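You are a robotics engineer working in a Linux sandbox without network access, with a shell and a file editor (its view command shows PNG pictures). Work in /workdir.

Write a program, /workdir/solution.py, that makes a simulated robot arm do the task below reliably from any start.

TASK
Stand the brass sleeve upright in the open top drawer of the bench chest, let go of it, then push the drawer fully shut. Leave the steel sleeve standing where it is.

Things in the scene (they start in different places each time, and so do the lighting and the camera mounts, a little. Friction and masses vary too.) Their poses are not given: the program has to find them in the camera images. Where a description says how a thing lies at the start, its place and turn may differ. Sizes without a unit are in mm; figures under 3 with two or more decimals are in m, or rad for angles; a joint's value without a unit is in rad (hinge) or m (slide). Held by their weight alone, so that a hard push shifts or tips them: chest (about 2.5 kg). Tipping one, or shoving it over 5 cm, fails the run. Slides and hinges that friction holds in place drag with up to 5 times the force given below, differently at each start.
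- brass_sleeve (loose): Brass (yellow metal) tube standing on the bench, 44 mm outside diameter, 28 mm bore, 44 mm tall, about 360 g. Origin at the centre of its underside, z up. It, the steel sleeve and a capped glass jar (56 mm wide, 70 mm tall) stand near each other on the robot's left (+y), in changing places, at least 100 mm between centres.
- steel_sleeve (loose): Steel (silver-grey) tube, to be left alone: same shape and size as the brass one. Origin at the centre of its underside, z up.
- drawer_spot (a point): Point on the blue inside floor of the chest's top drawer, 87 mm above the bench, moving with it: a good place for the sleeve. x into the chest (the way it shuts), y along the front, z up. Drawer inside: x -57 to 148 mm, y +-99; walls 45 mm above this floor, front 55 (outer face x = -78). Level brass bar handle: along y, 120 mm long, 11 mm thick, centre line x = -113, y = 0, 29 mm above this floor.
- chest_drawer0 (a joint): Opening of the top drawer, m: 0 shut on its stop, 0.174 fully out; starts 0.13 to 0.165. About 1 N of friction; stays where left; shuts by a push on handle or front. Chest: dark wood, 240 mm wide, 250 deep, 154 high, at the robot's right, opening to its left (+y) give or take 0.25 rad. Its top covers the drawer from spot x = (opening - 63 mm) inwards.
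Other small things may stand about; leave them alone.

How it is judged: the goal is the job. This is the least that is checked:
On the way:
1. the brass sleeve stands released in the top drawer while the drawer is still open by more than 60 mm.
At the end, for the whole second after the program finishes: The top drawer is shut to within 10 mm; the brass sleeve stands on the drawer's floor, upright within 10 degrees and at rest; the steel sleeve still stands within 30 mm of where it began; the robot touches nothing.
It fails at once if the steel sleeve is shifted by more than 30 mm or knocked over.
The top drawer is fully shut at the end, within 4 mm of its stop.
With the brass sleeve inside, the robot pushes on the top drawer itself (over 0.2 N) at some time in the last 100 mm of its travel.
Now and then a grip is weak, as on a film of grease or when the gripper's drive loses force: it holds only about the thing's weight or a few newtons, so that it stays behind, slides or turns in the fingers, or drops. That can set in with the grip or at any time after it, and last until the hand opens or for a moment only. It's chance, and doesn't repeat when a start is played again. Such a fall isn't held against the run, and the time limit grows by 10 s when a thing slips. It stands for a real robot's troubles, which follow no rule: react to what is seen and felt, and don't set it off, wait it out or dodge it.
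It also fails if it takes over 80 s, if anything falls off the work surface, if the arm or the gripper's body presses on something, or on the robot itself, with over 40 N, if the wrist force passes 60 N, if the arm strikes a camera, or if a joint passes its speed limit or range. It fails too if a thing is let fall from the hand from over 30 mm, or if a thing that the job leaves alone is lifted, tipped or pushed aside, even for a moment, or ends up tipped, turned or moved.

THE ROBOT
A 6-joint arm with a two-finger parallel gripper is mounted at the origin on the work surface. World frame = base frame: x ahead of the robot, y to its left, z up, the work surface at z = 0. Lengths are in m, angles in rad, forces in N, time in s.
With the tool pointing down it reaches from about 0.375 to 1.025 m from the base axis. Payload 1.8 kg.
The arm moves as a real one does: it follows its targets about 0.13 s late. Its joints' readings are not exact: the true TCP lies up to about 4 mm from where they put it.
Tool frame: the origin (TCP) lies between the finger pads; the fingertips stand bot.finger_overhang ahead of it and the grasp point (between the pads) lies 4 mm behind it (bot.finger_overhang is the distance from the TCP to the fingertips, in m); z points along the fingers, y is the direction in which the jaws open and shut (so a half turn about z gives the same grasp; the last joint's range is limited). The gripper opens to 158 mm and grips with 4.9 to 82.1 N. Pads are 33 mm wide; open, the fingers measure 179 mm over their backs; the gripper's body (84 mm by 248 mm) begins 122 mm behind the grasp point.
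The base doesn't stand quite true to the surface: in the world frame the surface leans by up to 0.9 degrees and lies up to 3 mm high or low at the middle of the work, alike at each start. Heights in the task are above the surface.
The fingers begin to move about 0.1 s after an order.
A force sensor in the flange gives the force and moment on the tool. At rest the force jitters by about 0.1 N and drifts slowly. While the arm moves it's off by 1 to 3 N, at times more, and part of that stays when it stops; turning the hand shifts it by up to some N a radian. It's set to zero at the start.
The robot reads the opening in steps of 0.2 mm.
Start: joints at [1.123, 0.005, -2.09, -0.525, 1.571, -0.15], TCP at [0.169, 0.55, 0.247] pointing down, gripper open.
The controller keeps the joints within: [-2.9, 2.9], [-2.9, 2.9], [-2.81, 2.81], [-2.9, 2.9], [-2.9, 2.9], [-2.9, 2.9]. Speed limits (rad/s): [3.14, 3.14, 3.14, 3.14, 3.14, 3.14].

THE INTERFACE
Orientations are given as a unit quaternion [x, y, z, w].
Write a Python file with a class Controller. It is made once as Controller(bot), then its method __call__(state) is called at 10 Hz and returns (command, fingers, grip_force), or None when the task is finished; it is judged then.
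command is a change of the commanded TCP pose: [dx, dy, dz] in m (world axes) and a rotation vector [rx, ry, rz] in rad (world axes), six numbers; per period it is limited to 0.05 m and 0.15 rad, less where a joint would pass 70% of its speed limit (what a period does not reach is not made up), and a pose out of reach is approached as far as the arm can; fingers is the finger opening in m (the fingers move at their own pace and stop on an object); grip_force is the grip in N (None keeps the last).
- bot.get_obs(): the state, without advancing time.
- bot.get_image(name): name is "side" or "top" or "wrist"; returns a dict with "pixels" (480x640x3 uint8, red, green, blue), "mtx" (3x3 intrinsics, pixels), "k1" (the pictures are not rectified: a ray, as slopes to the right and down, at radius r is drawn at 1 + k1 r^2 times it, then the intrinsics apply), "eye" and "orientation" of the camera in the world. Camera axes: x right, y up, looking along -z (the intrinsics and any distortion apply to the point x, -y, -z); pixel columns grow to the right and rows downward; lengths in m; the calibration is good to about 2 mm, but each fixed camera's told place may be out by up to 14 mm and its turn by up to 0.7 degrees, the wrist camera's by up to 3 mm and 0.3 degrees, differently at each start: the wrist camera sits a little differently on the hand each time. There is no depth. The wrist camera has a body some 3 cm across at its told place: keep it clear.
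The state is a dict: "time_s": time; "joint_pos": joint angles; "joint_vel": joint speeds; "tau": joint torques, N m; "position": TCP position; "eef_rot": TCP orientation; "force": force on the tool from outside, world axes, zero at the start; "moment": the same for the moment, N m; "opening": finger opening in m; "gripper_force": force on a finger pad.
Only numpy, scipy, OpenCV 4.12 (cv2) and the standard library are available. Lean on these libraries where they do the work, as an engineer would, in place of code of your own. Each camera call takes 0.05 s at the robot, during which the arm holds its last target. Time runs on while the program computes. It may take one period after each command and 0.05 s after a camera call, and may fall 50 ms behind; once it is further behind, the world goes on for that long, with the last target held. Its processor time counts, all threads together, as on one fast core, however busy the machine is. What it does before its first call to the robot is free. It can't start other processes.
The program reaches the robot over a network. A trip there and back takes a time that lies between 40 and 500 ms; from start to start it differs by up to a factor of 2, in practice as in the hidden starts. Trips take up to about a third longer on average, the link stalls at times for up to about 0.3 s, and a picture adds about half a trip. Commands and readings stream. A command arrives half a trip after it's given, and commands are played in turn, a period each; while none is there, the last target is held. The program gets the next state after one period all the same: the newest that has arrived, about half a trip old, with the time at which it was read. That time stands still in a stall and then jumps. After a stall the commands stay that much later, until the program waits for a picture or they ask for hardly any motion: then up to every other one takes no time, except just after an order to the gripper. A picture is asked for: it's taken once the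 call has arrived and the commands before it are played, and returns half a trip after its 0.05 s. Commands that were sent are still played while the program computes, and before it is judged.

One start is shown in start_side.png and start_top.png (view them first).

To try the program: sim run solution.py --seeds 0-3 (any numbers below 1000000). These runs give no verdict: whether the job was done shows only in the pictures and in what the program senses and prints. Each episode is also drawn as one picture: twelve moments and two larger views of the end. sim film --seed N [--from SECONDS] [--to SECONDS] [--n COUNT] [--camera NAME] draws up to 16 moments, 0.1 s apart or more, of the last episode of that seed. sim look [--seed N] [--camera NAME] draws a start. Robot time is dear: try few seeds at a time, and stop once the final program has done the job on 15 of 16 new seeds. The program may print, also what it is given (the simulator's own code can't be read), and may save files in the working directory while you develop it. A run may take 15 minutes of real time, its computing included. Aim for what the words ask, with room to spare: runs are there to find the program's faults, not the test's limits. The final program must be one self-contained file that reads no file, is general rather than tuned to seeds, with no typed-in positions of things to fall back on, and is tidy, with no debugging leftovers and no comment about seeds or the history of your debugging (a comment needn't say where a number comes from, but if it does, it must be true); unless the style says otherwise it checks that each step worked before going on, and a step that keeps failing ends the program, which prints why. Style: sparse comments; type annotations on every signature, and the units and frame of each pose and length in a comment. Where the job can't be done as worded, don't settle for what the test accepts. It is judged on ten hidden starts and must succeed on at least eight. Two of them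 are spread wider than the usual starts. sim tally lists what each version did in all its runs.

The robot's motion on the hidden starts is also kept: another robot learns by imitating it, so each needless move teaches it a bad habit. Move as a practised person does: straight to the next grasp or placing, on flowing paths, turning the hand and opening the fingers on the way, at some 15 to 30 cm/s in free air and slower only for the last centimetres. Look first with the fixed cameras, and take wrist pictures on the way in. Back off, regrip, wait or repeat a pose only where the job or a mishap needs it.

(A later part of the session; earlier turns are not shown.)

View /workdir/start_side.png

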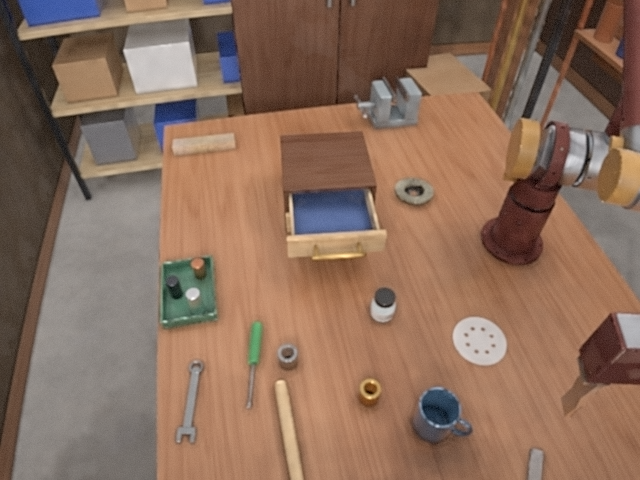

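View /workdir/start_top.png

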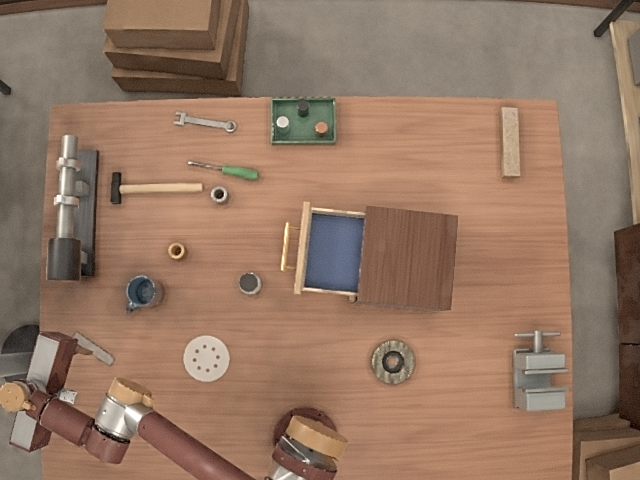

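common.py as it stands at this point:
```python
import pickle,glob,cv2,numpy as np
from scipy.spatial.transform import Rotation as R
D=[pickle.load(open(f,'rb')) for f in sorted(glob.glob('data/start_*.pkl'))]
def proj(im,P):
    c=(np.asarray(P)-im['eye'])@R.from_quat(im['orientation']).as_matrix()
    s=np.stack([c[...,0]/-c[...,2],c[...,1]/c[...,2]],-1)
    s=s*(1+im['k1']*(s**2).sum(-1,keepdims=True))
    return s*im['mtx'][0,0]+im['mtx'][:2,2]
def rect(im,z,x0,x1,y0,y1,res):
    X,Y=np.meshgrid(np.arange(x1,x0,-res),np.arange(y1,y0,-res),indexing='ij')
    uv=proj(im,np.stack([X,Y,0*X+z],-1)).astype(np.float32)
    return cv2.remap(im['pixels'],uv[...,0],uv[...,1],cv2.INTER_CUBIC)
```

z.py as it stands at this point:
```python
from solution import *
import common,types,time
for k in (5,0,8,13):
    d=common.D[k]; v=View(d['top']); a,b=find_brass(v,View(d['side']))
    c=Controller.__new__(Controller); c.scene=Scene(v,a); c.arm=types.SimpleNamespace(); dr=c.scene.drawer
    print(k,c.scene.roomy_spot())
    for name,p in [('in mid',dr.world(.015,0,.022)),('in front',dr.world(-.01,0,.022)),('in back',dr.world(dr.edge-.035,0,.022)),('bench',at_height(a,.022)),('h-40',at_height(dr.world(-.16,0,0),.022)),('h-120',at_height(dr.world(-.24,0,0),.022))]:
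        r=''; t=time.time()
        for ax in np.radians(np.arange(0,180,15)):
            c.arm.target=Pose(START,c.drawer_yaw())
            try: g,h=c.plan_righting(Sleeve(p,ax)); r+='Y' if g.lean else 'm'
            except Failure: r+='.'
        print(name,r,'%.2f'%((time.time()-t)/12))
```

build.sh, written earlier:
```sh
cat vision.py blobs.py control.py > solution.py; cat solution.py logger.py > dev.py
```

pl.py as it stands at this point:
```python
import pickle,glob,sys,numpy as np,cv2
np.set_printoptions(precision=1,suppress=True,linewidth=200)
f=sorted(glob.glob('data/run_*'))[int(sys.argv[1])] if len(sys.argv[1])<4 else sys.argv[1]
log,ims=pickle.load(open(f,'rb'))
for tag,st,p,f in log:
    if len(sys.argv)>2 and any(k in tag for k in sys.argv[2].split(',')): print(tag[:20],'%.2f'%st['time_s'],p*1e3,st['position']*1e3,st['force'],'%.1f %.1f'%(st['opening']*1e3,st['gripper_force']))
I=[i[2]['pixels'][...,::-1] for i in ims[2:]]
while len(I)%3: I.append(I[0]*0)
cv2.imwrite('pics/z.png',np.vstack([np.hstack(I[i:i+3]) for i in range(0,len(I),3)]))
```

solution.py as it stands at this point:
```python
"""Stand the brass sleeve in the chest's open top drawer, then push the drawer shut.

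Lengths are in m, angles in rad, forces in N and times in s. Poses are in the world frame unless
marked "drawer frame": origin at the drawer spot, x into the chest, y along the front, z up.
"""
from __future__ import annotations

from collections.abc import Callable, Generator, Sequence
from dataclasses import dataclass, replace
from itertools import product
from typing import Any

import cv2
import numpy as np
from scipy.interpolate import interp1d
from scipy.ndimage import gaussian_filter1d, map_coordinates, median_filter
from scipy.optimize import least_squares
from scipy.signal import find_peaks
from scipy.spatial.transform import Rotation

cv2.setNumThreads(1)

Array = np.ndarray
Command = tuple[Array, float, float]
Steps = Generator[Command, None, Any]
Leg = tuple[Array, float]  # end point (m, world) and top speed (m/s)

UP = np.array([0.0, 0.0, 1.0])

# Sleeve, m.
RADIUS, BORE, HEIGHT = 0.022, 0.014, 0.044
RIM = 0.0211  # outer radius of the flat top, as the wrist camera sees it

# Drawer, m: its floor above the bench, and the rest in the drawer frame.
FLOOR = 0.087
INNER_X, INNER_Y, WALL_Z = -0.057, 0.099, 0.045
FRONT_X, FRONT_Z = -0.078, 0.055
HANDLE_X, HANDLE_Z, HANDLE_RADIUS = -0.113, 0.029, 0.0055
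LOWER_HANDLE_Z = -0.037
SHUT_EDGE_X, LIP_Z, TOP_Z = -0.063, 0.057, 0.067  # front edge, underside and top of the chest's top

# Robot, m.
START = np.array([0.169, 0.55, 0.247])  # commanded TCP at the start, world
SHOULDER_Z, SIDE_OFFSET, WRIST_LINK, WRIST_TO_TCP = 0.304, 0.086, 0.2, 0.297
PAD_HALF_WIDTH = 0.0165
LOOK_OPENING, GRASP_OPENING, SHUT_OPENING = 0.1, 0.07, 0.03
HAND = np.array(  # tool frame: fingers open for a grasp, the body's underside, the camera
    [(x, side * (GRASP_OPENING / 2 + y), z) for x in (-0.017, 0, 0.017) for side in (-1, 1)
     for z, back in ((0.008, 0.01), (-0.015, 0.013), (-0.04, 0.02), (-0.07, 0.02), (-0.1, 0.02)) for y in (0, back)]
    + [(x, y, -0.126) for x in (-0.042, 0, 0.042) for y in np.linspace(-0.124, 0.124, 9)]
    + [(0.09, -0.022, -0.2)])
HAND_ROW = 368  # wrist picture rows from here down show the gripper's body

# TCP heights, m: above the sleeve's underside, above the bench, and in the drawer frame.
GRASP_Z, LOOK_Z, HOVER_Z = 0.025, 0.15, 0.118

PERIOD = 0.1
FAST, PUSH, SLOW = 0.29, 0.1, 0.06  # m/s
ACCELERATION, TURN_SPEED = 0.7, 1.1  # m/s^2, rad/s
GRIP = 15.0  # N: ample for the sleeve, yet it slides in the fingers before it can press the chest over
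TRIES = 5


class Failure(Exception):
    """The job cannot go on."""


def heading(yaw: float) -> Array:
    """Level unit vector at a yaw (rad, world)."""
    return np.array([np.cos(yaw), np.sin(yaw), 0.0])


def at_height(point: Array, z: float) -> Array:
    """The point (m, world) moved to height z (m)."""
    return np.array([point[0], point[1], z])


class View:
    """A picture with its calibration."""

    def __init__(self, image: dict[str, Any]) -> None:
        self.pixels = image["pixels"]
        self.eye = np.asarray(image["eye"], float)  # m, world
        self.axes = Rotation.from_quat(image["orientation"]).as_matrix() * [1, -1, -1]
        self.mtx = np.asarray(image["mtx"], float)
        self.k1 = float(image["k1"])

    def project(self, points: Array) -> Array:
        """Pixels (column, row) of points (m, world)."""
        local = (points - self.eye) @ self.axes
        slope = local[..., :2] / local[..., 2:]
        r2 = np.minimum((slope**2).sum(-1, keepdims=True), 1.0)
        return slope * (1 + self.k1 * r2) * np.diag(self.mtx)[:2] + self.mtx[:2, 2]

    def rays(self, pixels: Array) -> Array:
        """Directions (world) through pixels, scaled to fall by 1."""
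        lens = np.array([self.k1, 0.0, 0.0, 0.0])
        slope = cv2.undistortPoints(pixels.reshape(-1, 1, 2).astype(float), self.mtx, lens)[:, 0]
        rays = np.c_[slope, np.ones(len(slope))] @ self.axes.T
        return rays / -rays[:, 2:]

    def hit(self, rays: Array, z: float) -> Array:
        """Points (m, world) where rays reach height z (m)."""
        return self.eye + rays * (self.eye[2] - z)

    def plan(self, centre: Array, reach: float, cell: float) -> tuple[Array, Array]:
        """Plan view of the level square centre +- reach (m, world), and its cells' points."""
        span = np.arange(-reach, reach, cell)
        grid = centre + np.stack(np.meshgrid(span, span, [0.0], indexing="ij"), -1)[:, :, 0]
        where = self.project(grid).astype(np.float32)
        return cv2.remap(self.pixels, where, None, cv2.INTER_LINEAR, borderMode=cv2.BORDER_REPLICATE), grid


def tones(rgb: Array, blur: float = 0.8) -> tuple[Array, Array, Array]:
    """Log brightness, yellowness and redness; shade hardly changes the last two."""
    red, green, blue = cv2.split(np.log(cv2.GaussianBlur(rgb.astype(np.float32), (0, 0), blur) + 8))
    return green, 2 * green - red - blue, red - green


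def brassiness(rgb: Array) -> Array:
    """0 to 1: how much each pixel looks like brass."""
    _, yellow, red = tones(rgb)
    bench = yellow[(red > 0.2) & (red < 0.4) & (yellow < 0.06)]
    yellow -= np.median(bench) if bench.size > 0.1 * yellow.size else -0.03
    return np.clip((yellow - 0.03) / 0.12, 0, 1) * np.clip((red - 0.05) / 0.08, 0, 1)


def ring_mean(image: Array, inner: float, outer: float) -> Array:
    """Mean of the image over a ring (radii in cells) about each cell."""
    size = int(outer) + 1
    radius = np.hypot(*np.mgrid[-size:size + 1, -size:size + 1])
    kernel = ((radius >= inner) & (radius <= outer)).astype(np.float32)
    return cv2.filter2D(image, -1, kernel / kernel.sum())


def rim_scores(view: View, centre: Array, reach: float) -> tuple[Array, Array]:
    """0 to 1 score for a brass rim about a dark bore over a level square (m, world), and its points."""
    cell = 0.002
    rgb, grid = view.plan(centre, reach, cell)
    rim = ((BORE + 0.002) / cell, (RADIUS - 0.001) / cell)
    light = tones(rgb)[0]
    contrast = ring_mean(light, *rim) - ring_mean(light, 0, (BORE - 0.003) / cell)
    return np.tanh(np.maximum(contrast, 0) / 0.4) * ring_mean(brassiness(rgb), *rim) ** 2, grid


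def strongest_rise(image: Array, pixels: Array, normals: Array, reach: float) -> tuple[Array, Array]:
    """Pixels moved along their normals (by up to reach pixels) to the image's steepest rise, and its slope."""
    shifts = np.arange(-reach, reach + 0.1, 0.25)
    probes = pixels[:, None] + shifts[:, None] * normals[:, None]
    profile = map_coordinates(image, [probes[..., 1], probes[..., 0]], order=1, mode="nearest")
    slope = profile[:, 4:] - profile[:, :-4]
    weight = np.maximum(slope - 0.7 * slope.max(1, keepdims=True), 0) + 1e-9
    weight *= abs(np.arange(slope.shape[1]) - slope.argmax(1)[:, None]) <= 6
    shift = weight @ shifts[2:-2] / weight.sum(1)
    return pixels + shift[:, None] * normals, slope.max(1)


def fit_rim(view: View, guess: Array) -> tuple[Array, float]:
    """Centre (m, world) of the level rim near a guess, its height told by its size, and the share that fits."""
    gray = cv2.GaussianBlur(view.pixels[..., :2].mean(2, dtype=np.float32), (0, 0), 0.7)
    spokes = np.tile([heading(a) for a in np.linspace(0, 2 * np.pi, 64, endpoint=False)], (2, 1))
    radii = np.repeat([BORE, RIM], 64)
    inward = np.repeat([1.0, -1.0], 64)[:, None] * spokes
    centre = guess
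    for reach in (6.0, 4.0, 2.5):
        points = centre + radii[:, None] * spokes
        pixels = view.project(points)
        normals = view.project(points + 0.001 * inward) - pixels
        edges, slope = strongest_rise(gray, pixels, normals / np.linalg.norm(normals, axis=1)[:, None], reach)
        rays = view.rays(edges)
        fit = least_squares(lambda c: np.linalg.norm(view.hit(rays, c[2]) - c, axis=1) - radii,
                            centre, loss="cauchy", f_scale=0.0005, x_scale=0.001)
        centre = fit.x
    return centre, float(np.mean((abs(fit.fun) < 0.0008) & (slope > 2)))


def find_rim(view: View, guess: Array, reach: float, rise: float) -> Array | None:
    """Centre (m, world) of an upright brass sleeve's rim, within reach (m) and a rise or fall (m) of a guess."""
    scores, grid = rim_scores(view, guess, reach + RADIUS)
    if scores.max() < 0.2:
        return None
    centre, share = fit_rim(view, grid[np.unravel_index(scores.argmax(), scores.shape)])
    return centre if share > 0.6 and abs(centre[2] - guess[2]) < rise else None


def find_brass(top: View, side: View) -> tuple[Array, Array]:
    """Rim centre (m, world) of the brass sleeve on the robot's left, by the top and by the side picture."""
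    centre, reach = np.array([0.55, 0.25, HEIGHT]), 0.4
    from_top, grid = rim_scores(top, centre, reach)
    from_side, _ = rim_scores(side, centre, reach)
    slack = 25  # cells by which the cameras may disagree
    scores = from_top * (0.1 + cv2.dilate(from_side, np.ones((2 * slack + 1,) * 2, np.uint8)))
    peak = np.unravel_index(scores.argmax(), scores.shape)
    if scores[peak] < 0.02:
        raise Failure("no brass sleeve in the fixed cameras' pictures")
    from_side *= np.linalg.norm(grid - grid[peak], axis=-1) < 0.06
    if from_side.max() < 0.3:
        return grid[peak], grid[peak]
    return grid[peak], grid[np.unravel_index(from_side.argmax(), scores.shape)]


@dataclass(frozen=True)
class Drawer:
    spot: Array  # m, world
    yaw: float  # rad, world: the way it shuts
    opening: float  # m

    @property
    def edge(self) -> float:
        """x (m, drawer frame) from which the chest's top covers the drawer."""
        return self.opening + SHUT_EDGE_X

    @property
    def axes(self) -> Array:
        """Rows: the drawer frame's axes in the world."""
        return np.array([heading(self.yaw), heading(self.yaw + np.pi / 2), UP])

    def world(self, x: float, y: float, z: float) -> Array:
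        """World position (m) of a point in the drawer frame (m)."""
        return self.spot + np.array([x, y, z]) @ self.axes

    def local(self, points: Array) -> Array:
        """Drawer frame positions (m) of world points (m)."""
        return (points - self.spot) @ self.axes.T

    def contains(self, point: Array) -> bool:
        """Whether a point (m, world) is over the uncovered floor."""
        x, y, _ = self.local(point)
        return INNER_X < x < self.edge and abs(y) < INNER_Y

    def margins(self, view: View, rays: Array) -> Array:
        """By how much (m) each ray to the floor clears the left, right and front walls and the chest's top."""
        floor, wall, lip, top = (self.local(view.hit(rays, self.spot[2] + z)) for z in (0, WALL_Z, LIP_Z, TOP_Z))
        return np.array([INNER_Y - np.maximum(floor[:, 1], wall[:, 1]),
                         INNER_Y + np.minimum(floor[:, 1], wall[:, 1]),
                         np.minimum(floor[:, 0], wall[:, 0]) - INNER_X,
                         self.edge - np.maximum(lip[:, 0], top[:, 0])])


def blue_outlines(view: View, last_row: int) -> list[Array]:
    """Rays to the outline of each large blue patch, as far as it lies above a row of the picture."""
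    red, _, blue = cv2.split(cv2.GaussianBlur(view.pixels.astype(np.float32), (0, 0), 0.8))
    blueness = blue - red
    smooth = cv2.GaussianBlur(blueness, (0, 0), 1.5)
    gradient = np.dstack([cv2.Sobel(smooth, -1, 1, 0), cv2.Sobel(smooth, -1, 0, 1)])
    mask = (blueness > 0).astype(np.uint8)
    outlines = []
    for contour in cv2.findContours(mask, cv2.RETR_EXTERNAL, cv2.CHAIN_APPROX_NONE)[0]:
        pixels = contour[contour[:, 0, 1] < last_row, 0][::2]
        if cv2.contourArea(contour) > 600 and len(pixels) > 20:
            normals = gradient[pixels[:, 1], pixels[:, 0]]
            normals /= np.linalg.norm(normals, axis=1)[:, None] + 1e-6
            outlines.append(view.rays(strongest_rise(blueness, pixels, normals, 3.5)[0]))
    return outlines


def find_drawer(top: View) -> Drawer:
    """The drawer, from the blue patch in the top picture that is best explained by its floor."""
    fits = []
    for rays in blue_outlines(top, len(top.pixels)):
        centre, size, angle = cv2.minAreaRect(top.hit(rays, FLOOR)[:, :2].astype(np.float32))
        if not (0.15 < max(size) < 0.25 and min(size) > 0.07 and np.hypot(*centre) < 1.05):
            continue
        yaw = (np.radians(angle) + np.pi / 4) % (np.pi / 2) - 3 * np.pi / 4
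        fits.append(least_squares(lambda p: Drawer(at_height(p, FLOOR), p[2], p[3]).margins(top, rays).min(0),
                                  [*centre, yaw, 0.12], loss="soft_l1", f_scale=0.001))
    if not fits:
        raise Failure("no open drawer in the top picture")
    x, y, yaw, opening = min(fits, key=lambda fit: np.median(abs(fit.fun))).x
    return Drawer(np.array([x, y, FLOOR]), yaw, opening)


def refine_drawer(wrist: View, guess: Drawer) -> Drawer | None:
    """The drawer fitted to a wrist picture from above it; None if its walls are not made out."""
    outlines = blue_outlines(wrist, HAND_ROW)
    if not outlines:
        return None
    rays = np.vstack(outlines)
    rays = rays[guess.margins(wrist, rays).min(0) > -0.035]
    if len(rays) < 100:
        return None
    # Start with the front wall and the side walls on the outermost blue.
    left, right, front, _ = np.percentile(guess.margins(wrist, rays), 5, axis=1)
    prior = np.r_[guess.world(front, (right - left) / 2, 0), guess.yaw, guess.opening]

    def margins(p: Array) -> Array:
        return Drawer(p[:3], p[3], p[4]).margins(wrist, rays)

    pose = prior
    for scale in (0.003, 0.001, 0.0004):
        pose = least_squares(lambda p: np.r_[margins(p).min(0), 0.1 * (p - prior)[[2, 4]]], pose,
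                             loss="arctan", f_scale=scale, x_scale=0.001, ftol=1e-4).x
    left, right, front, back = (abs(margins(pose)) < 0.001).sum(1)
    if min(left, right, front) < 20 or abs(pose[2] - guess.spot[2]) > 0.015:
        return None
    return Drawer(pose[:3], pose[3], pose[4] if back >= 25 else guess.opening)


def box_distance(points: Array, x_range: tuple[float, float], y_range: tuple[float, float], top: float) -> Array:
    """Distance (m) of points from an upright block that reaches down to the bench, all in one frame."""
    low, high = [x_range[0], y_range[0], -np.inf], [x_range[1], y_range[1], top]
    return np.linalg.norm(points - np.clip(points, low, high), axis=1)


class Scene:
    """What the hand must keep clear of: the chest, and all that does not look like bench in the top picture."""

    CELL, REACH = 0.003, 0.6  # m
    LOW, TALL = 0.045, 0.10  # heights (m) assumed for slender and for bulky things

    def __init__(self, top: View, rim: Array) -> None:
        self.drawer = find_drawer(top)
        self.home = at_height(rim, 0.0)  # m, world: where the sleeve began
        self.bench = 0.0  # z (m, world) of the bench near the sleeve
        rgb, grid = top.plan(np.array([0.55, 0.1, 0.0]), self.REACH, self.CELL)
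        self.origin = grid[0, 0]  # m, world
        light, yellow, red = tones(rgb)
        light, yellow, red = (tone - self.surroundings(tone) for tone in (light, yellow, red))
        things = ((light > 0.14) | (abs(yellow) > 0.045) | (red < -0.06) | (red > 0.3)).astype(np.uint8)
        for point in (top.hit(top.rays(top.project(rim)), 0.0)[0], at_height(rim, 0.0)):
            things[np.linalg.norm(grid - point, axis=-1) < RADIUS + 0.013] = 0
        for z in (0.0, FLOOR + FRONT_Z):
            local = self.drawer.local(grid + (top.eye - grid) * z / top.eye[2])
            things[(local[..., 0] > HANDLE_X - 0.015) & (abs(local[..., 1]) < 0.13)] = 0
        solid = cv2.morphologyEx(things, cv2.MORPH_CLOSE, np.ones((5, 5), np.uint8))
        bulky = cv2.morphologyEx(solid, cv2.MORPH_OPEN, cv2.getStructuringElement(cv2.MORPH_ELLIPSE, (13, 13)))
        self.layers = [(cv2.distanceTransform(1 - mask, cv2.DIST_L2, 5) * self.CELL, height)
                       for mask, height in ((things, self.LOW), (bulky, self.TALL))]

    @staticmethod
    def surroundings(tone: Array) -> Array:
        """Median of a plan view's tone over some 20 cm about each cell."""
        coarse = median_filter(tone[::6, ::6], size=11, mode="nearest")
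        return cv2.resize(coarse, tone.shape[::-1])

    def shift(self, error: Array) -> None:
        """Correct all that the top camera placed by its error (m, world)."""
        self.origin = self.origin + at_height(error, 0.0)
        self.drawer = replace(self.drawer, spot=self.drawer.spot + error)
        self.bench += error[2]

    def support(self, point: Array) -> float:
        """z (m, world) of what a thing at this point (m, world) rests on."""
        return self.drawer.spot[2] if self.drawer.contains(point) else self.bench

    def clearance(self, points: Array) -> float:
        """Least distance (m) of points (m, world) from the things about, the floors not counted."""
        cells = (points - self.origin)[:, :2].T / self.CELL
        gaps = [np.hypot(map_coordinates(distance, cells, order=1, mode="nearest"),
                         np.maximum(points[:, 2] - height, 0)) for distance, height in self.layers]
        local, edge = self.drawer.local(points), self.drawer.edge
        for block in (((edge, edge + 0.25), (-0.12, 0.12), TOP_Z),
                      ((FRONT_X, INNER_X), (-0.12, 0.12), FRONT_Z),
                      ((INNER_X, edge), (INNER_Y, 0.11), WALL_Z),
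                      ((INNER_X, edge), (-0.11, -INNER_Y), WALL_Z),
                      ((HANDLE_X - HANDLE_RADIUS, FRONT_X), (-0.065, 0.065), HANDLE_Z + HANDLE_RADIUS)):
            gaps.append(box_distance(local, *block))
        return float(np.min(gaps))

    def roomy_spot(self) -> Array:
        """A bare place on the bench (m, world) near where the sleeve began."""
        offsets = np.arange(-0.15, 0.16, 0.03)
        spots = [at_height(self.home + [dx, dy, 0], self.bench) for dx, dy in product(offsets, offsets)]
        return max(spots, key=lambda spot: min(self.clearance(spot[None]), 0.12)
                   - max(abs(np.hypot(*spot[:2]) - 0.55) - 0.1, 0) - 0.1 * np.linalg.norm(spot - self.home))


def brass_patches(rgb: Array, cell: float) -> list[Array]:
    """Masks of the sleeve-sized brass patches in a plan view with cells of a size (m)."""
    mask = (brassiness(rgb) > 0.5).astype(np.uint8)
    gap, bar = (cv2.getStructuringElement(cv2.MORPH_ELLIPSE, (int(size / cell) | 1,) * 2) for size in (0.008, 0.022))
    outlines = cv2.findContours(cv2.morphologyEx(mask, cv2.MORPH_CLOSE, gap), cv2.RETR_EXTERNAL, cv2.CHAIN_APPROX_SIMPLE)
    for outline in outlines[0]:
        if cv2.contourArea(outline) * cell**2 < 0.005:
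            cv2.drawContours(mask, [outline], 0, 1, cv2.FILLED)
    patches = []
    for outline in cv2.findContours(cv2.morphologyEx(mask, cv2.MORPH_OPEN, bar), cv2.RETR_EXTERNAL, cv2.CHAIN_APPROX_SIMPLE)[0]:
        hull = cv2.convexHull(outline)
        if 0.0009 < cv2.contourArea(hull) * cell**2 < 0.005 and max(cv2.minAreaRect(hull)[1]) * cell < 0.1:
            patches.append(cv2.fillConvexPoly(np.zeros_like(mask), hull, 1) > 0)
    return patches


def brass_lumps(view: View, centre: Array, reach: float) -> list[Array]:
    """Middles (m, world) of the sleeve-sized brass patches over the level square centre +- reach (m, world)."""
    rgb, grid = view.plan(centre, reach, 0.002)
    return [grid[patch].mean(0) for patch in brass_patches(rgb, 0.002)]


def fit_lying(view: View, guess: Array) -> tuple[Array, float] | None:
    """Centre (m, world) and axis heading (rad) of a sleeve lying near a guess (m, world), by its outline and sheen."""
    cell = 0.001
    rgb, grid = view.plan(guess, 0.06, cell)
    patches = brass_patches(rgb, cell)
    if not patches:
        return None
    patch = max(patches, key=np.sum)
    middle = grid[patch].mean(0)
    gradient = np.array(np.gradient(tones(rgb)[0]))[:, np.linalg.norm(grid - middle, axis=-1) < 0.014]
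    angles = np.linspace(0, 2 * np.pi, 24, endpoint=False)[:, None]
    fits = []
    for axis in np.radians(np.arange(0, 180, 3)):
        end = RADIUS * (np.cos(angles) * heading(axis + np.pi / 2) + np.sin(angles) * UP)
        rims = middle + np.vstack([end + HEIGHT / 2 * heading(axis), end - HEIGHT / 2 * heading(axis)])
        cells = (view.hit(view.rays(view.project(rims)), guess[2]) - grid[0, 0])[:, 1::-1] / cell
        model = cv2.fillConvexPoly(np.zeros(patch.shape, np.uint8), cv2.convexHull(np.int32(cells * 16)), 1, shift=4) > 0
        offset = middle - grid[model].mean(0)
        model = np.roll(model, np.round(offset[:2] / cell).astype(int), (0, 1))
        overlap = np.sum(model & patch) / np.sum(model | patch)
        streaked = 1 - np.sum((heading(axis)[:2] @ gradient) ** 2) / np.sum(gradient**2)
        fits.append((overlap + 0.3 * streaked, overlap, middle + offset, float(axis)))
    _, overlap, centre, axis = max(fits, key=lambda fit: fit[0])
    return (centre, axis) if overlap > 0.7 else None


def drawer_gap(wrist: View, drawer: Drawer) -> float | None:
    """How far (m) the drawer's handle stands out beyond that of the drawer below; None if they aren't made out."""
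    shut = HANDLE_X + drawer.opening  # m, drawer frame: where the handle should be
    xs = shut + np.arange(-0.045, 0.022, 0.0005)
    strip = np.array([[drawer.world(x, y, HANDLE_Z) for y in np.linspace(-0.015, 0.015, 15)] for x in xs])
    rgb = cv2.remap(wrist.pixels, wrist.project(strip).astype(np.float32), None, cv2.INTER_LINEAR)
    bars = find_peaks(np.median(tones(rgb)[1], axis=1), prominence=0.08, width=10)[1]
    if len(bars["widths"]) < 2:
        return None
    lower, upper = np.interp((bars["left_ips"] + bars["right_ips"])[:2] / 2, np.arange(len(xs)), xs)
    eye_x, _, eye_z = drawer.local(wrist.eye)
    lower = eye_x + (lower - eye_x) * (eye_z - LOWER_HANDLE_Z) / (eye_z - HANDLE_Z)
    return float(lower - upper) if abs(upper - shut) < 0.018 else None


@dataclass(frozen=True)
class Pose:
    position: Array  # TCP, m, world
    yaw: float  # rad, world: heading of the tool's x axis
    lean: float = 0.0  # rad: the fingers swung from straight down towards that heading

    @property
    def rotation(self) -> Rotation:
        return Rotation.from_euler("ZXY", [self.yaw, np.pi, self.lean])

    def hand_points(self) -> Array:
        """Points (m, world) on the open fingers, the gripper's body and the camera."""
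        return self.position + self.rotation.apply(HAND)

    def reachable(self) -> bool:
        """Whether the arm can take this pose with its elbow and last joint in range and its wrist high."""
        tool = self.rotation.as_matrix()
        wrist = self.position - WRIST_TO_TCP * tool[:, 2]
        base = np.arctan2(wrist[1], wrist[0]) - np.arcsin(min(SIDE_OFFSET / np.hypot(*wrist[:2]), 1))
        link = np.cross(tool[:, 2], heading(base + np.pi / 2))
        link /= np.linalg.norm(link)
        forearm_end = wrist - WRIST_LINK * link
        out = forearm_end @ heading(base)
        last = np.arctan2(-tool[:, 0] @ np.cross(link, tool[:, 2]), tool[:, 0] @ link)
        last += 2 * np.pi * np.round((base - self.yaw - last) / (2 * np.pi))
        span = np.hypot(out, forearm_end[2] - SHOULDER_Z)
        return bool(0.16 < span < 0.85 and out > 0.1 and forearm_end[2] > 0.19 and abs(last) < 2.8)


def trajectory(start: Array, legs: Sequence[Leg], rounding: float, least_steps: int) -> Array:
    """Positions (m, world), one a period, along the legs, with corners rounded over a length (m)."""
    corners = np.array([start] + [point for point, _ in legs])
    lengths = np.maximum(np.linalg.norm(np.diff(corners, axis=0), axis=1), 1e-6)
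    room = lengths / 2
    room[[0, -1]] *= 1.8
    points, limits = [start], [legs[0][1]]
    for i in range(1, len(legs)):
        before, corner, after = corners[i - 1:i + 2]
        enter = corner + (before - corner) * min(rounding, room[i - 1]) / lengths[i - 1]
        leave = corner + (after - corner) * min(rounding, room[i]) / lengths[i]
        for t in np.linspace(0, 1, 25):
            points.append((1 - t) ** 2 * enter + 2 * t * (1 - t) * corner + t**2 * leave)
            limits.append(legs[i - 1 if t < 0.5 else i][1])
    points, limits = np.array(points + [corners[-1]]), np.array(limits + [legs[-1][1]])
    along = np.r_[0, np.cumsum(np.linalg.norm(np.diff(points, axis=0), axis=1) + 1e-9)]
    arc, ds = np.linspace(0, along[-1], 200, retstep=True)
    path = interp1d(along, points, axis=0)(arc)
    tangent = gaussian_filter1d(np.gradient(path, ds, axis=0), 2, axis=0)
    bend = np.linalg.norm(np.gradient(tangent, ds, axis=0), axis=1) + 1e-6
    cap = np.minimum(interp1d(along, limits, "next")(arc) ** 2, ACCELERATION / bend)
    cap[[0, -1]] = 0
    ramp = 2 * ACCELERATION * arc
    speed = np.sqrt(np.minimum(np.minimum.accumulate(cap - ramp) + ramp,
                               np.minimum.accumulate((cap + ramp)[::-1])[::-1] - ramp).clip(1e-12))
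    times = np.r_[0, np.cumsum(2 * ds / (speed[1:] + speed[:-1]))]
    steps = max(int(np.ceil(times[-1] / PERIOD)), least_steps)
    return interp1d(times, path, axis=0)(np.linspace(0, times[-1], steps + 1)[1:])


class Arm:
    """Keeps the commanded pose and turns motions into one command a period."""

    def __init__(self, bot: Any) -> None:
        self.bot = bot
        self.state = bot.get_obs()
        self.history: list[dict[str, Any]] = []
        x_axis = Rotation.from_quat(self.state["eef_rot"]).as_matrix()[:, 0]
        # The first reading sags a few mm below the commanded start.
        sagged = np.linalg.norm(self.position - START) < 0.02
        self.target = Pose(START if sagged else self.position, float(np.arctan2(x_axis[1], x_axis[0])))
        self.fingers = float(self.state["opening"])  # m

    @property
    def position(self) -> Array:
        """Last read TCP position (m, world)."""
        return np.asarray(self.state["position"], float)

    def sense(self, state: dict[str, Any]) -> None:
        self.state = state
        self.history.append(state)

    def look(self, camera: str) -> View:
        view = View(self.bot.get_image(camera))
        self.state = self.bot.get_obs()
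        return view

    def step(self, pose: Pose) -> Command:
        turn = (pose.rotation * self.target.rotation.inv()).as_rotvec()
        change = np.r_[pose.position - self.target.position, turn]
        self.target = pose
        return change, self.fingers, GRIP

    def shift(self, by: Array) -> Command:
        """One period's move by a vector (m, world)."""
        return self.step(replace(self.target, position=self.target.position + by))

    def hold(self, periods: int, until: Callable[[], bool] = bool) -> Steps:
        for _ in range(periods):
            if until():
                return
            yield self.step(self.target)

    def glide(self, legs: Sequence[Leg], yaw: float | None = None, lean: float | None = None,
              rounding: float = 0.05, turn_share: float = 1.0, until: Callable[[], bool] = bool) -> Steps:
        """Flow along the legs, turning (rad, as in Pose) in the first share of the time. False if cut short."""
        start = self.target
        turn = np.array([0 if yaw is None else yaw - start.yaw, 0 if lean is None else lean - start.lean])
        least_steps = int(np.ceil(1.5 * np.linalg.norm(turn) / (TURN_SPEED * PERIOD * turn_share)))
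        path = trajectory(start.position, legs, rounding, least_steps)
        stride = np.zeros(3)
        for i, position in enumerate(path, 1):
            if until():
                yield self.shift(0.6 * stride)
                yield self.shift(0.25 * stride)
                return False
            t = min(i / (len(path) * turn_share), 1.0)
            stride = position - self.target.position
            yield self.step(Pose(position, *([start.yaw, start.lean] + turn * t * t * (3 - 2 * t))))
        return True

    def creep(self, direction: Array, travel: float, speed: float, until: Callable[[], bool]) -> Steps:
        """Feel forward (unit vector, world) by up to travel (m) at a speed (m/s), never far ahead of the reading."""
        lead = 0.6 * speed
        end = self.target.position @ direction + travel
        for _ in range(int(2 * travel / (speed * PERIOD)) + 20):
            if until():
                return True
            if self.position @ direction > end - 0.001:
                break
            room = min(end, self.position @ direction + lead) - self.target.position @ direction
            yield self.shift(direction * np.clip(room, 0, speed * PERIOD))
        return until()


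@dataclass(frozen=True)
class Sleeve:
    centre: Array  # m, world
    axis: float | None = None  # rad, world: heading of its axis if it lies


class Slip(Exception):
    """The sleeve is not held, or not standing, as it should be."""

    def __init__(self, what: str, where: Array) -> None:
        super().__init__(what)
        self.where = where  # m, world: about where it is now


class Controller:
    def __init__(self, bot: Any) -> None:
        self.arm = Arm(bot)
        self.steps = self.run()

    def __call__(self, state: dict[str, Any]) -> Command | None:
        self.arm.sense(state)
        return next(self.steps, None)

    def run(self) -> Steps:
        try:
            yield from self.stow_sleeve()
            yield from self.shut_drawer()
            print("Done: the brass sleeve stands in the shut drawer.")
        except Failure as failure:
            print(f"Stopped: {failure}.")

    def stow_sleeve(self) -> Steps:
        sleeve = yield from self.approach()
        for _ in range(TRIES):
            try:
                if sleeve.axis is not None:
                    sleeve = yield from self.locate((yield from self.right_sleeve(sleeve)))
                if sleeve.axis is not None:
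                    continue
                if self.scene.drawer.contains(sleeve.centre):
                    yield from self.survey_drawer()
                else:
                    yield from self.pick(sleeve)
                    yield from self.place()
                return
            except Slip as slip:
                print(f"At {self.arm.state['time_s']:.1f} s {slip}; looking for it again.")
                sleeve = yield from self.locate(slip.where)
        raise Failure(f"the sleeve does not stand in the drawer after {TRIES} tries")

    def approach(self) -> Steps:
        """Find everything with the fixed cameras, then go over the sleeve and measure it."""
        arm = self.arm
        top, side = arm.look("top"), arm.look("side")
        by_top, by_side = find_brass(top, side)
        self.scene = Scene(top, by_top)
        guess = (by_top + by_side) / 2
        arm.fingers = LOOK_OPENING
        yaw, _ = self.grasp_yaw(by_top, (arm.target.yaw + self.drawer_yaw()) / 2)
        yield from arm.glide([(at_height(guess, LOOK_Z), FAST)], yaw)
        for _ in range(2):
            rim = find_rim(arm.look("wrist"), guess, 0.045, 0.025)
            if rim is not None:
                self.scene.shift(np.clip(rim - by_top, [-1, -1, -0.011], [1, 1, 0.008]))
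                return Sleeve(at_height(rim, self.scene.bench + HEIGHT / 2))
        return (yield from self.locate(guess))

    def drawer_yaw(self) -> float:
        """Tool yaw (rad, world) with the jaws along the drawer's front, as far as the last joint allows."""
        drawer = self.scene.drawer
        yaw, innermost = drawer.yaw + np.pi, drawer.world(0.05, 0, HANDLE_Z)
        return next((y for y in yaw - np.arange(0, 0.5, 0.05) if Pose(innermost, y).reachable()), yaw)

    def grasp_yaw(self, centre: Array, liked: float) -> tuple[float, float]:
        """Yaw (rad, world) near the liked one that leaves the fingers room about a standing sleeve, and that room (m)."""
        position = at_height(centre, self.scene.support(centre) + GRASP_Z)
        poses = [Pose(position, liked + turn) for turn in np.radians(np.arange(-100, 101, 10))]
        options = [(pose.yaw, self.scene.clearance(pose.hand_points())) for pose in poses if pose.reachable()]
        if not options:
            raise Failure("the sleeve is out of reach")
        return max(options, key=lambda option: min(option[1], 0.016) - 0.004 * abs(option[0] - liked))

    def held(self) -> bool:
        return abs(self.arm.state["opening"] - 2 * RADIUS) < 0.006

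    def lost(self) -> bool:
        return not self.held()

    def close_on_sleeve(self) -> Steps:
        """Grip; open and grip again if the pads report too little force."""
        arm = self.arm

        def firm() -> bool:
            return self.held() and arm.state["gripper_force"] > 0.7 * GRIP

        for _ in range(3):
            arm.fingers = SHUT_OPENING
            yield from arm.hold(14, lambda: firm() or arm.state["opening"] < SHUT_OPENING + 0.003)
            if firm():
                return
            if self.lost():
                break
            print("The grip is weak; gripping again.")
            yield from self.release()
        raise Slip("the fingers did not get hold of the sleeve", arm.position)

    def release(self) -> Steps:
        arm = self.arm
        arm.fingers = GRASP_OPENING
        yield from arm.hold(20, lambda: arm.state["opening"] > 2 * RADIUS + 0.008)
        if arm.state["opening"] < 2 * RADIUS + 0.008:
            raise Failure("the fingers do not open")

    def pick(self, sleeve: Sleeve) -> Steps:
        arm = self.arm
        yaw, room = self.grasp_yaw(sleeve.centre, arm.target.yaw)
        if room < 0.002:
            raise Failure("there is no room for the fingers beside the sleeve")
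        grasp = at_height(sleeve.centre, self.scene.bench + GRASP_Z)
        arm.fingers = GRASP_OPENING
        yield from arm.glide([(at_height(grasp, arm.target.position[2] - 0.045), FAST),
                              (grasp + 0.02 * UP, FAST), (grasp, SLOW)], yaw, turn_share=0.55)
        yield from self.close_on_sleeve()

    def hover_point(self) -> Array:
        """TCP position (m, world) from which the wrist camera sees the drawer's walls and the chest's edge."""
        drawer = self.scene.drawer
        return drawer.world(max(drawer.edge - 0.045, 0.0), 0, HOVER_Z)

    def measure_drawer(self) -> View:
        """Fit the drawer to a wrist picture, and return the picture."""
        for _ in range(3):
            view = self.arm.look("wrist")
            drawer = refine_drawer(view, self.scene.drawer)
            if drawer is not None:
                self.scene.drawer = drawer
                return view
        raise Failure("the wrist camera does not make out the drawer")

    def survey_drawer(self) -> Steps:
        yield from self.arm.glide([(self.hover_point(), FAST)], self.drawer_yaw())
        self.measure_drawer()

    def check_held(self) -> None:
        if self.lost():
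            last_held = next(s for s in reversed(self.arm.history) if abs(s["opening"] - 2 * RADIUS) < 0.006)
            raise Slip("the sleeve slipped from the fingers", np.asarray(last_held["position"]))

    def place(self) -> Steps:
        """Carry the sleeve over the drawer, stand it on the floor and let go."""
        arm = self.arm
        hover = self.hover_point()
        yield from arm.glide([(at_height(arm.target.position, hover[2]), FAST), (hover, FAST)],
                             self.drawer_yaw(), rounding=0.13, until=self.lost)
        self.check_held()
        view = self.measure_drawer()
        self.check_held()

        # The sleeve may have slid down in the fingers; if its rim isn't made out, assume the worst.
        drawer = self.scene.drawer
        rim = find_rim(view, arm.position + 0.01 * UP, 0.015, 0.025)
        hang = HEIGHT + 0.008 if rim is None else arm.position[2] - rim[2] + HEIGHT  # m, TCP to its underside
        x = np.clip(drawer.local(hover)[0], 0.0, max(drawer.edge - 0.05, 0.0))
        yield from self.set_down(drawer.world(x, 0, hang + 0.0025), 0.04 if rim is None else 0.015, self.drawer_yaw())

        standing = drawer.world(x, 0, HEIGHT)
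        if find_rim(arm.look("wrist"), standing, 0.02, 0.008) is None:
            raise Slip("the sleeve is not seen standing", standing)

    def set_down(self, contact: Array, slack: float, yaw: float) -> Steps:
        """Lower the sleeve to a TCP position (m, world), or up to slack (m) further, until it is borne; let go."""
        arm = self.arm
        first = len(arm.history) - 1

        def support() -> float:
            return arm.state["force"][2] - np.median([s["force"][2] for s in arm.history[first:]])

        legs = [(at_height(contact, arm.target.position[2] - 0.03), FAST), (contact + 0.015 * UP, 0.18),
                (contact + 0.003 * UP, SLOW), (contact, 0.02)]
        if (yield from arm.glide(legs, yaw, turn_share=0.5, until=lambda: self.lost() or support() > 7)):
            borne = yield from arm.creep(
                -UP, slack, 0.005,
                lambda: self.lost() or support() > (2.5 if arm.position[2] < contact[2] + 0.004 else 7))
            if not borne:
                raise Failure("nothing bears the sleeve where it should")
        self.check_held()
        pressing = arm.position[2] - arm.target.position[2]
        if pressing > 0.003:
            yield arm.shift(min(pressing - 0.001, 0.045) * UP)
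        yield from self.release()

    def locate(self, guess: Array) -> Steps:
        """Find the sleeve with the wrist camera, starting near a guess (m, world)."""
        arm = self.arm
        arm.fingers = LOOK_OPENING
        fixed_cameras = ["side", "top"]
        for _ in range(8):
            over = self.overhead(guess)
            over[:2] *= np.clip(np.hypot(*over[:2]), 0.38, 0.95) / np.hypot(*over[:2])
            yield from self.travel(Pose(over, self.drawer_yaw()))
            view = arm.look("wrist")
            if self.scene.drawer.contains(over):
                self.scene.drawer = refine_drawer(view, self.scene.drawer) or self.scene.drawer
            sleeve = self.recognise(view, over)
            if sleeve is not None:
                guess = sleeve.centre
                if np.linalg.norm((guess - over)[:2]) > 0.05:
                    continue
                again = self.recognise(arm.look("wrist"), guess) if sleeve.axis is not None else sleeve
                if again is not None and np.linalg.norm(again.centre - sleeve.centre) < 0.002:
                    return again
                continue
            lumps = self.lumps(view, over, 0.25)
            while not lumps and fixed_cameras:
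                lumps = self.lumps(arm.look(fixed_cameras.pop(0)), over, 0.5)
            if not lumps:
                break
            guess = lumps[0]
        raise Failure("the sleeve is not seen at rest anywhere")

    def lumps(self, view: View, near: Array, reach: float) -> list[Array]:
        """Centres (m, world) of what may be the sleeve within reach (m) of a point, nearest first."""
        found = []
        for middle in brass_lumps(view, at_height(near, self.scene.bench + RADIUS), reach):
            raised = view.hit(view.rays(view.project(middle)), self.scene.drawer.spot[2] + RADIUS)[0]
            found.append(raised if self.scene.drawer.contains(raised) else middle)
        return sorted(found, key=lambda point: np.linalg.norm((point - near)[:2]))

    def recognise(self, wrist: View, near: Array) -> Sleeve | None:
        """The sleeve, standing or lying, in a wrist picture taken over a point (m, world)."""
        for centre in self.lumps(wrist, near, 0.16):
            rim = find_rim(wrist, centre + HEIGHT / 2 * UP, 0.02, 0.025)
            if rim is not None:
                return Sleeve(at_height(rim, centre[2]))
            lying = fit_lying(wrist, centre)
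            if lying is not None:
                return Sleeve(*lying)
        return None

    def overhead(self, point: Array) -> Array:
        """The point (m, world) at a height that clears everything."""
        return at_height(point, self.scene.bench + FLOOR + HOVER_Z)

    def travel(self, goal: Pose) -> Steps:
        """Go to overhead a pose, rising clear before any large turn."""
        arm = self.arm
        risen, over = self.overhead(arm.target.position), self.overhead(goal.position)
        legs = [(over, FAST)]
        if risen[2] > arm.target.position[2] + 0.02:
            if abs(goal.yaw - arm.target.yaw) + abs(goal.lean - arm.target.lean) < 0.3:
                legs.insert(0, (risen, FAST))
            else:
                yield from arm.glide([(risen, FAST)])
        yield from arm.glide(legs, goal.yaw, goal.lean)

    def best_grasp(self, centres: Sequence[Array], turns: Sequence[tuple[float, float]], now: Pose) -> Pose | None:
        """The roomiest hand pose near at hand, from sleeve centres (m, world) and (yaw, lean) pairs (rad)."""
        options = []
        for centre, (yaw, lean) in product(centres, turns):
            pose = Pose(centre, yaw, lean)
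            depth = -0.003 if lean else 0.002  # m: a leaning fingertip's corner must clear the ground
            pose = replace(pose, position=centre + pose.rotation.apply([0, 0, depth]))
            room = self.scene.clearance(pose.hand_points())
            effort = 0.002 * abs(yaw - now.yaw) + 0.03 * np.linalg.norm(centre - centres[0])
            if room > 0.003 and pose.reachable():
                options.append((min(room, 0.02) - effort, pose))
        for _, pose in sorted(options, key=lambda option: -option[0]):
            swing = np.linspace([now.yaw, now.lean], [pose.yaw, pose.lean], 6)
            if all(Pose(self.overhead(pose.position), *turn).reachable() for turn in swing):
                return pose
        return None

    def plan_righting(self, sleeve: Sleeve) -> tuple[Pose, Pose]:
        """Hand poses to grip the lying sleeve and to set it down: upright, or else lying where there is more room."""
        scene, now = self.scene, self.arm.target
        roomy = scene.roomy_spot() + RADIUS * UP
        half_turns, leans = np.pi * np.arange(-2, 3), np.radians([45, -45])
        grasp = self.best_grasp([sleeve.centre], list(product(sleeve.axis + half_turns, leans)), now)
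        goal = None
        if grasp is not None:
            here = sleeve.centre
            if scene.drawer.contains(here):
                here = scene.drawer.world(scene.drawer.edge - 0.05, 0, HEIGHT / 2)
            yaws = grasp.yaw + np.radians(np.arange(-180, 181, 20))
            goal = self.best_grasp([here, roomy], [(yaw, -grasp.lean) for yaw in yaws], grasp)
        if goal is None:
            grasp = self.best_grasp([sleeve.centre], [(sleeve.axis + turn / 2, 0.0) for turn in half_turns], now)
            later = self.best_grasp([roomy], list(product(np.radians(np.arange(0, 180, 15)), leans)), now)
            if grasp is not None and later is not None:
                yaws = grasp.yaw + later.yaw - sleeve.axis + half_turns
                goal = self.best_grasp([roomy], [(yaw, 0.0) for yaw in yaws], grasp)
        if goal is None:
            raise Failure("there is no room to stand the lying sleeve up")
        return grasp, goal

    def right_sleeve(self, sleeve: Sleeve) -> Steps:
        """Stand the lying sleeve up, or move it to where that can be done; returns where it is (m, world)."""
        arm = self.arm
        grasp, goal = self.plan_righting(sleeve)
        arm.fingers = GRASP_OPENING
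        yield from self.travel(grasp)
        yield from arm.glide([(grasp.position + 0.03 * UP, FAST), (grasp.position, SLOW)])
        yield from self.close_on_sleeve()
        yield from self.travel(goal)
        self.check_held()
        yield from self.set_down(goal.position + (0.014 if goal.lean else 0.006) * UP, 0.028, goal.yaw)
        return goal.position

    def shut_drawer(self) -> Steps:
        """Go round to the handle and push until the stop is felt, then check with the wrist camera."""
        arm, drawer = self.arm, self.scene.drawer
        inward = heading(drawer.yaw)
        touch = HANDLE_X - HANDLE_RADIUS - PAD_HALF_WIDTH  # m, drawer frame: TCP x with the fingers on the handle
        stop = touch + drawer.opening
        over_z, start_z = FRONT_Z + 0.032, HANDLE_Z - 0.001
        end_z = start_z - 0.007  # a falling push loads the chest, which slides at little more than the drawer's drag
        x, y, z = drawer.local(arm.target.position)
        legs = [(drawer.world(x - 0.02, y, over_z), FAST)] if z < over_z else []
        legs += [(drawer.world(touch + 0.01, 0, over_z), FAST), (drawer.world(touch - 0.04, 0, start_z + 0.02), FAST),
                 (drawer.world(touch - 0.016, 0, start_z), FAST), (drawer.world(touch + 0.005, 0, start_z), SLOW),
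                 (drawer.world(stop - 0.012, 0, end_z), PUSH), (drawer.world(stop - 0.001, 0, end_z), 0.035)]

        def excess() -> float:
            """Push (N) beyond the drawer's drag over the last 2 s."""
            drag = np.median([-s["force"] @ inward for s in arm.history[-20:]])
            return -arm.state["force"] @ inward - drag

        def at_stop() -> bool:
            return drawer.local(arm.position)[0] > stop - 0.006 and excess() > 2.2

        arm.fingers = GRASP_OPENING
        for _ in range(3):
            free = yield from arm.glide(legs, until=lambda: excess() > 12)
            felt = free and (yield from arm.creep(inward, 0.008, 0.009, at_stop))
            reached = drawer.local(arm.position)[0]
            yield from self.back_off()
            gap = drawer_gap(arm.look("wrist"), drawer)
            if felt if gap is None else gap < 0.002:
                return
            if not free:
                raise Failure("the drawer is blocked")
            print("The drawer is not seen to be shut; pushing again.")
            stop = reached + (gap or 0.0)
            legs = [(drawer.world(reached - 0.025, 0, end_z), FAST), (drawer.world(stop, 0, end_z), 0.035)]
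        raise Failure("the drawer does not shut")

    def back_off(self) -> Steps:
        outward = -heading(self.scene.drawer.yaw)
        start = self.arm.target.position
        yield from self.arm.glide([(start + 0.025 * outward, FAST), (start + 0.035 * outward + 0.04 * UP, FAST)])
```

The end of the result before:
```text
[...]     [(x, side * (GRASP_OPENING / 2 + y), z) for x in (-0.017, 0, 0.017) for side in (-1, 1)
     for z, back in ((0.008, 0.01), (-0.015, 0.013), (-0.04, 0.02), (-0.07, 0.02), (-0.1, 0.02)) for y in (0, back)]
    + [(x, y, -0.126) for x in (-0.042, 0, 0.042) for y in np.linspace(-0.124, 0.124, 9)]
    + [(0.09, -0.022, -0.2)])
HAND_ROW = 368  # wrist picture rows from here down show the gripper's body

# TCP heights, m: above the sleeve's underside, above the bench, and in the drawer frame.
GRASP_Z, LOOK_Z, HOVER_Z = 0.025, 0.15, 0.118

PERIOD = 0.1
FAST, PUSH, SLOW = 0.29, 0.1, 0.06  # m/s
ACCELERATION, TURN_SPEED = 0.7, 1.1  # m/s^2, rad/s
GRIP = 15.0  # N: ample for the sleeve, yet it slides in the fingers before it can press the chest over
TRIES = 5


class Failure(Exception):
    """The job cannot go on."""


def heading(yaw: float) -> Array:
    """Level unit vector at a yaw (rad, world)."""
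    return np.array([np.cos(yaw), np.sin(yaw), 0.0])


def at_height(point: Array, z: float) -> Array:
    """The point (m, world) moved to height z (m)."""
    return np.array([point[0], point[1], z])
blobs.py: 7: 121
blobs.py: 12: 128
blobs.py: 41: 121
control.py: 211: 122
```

```bash
cd /workdir; python3 - <<'E'
def sub(s,a,b):
    assert a in s,a
    return s.replace(a,b)
s=open('control.py').read()
s=sub(s,"0.16 < span","0.15 < span")
s=s.replace("Callable[[], bool] = bool","Callable[[], bool] = never")
s=sub(s,"class Arm:",'''def never() -> bool:
    return False


def grips_sleeve(state: dict[str, Any]) -> bool:
    return abs(state["opening"] - 2 * RADIUS) < 0.006


class Arm:''')
s=sub(s,'''    def held(self) -> bool:
        return abs(self.arm.state["opening"] - 2 * RADIUS) < 0.006

    def lost(self) -> bool:
        return not self.held()
''','''    def lost(self) -> bool:
        return not grips_sleeve(self.arm.state)
''')
s=sub(s,"self.held() and","grips_sleeve(arm.state) and")
s=sub(s,'''            last_held = next(s for s in reversed(self.arm.history) if abs(s["opening"] - 2 * RADIUS) < 0.006)
''','''            last_held = next(filter(grips_sleeve, reversed(self.arm.history)))
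''')
s=sub(s,"class Controller:\n","class Controller:\n    scene: Scene\n\n")
s=sub(s,"self.scene.support(centre)","self.scene.bench")
s=sub(s,"near the liked one that leaves the fingers room about a standing sleeve, and that room (m).","near the liked one that leaves room about a sleeve (m, world), and that room (m).")
a=s.index("        standing = drawer.world(x, 0, HEIGHT)"); b=s.index("    def locate")
s=s[:a]+'''        arm.fingers = GRASP_OPENING
        yield from arm.hold(2)
        view = arm.look("wrist")
        yield from self.release()
        standing = drawer.world(x, 0, HEIGHT)
        if find_rim(view, standing, 0.02, 0.008) is None:
            raise Slip("the sleeve is not seen standing", standing)

    def set_down(self, contact: Array, slack: float, yaw: float) -> Steps:
        """Lower the sleeve to a TCP position (m, world), or up to slack (m) further, until it is borne."""
        arm = self.arm
        first = len(arm.history) - 1

        def landed() -> bool:
            """The force is noisy in motion, so it takes more of it while contact isn't yet due."""
            above = arm.position[2] - contact[2]
            support = arm.state["force"][2] - np.median([s["force"][2] for s in arm.history[first:]])
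            return self.lost() or (above < 0.028 and support > (2.5 if above < 0.004 else 7))

        legs = [(at_height(contact, arm.target.position[2] - 0.03), FAST), (contact + 0.015 * UP, 0.18),
                (contact + 0.003 * UP, SLOW), (contact, 0.02)]
        if (yield from arm.glide(legs, yaw, turn_share=0.5, until=landed)):
            if not (yield from arm.creep(-UP, slack, 0.005, landed)):
                raise Failure("nothing bears the sleeve where it should")
        self.check_held()

'''+s[b:]
s=sub(s,'''0.028, goal.yaw)
''','''0.028, goal.yaw)
        yield from self.release()
''')
s=sub(s,'''            swing = np.linspace([now.yaw, now.lean], [pose.yaw, pose.lean], 6)
            if all(Pose(self.overhead(pose.position), *turn).reachable() for turn in swing):
''','''            swing = np.linspace([*now.position, now.yaw, now.lean], [*pose.position, pose.yaw, pose.lean], 8)
            if all(Pose(self.overhead(on_way), *on_way[3:]).reachable() for on_way in swing):
''')
s=sub(s,'''            if felt if gap is None else gap < 0.002:
''','''            shut = felt if gap is None else gap < 0.002
            if shut:
''')
s=sub(s,'''        x = np.clip(drawer.local(hover)[0], 0.0, max(drawer.edge - 0.05, 0.0))
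        yield from self.set_down(drawer.world(x, 0, hang + 0.0025), 0.04 if rim is None else 0.015, self.drawer_yaw())
''','''        x = np.clip(drawer.local(hover)[0], 0.0, max(drawer.edge - 0.045, 0.0))
        contact = drawer.world(x, 0, hang + 0.0025)  # the picture puts the floor a little low
        yield from self.set_down(contact, 0.04 if rim is None else 0.015, self.drawer_yaw())
''')
s=sub(s,"over_z, start_z = FRONT_Z + 0.032, HANDLE_Z - 0.001","over_z, start_z = FRONT_Z + 0.032, HANDLE_Z - 0.001  # m, drawer frame")
s=sub(s,"reached = drawer.local(arm.position)[0]","reached = drawer.local(arm.position)[0]  # m, drawer frame")
open('control.py','w').write(s)
s=open('vision.py').read()
a=s.index("    def support("); b=s.index("    def clearance")
s=s[:a]+s[b:]
s=sub(s,"  # N: ample for the sleeve, yet it slides in the fingers before it can press the chest over","  # N: modest, so that the sleeve can give in the fingers if it meets the floor early")
s=sub(s,"# TCP heights, m: above the sleeve's underside, above the bench, and in the drawer frame.\nGRASP_Z, LOOK_Z, HOVER_Z = 0.025, 0.15, 0.118",
"GRASP_Z = 0.025  # m: TCP above the bench at the grasp\nLOOK_Z = 0.15  # m, world: TCP for the first wrist picture\nHOVER_Z = 0.118  # m, drawer frame: TCP while carrying")
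s=sub(s,"centre, reach = np.array([0.55, 0.25, HEIGHT]), 0.4\n","centre, reach = np.array([0.55, 0.25, HEIGHT]), 0.4  # m, world: the square searched\n")
s=sub(s,"def box_distance(","def box_distance(")
open('vision.py','w').write(s)
s=open('blobs.py').read()
a=s.index("    mask = (brass"); b=s.index("        hull = ")
s=s[:a]+'''    gap, bar = (cv2.getStructuringElement(cv2.MORPH_ELLIPSE, (int(size / cell) | 1,) * 2) for size in (0.008, 0.022))
    mask = (brassiness(rgb) > 0.5).astype(np.uint8)
    for outline in outlines_of(cv2.morphologyEx(mask, cv2.MORPH_CLOSE, gap)):
        if cv2.contourArea(outline) * cell**2 < 0.005:
            cv2.drawContours(mask, [outline], 0, 1, cv2.FILLED)
    patches = []
    for outline in outlines_of(cv2.morphologyEx(mask, cv2.MORPH_OPEN, bar)):  # the handles are thinner than the bar
'''+s[b:]
s=sub(s,'''        model = cv2.fillConvexPoly(np.zeros(patch.shape, np.uint8), cv2.convexHull(np.int32(cells * 16)), 1, shift=4) > 0
''','''        hull = cv2.convexHull(np.int32(cells * 16))
        model = cv2.fillConvexPoly(np.zeros(patch.shape, np.uint8), hull, 1, shift=4) > 0
''').replace("are thinner than the bar","are too thin to survive").replace("gap, bar =","gap, core =").replace("MORPH_OPEN, bar","MORPH_OPEN, core")
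open('blobs.py','w').write(s)
s=open('vision.py').read()
s=sub(s,"def ring_mean(",'''def outlines_of(mask: Array) -> Sequence[Array]:
    return cv2.findContours(mask, cv2.RETR_EXTERNAL, cv2.CHAIN_APPROX_NONE)[0]


def ring_mean(''')
s=sub(s,"for contour in cv2.findContours(mask, cv2.RETR_EXTERNAL, cv2.CHAIN_APPROX_NONE)[0]:","for contour in outlines_of(mask):")
open('vision.py','w').write(s)
E
sh build.sh; awk 'length>120{print FNR": "length}' solution.py
cat > z.py <<'E'
import pickle,glob
from solution import *
import common
S=[(d['top'],d['side']) for d in common.D]; L=[pickle.load(open(f,'rb')) for f in sorted(glob.glob('data/run_*'))]
S+=[(i[0][2],i[1][2]) for l,i in L]
out=[]
for t,s in S:
    c=np.array([.55,.25,.044]); a,g=rim_scores(View(t),c,.4); b,_=rim_scores(View(s),c,.4)
    sc=a*(.1+cv2.dilate(b,np.ones((51,51),np.uint8))); j=np.unravel_index(sc.argmax(),sc.shape); m=sc.max(); cv2.circle(sc,(int(j[1]),int(j[0])),20,0,-1); out.append('%.2f/%.2f'%(m,sc.max()))
print(*out)
out=[]
for l,ims in L:
    for k,n,im,o in ims[2:]:
        if n!='wrist': continue
        v=View(im); p=o['position']
        g=at_height(p,.04) if k<45 else p+.015*UP if (o['opening']<.05 or (p[2]<.115 and o['opening']<.075)) else None
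        if g is None: continue
        s,G=rim_scores(v,g,.05); c,sh=fit_rim(v,G[np.unravel_index(s.argmax(),s.shape)]); out.append('%.2f/%.2f'%(s.max(),sh))
print(*out)
E
python3 z.py
```

```text
0.52/0.00 0.35/0.05 0.15/0.02 0.31/0.03 0.47/0.03 0.37/0.00 0.18/0.00 0.55/0.03 0.39/0.01 0.27/0.01 0.60/0.02 0.29/0.02 0.25/0.01 0.42/0.04 0.18/0.00 0.35/0.05 0.31/0.03 0.55/0.03 0.15/0.02 0.37/0.00 0.42/0.01 0.41/0.04 0.19/0.01 0.38/0.01 0.35/0.01 0.30/0.01 0.53/0.01 0.52/0.03 0.37/0.00 0.47/0.03 0.52/0.00 0.39/0.01 0.27/0.01
0.99/0.87 0.63/0.97 0.94/0.98 0.98/0.94 0.31/0.93 0.64/1.00 0.97/0.97 0.81/0.98 0.97/1.00 0.99/0.98 0.83/0.99 0.94/0.98 0.97/0.95 0.84/1.00 0.96/1.00 0.99/0.89 0.99/0.95 0.82/0.96 0.98/1.00 0.99/0.95 0.64/0.95 0.98/1.00 0.99/0.95 0.81/0.91 0.98/1.00 1.00/0.92 0.81/0.95 0.95/1.00 0.97/0.88 0.78/1.00 0.94/1.00 0.97/0.82 0.75/0.89 0.97/0.99 1.00/1.00 0.86/1.00 0.99/0.98 1.00/0.96 0.76/0.98 0.91/1.00 0.99/0.90 1.00/0.91 0.87/0.98 0.97/1.00 1.00/0.96 0.99/0.95 0.95/0.92
```

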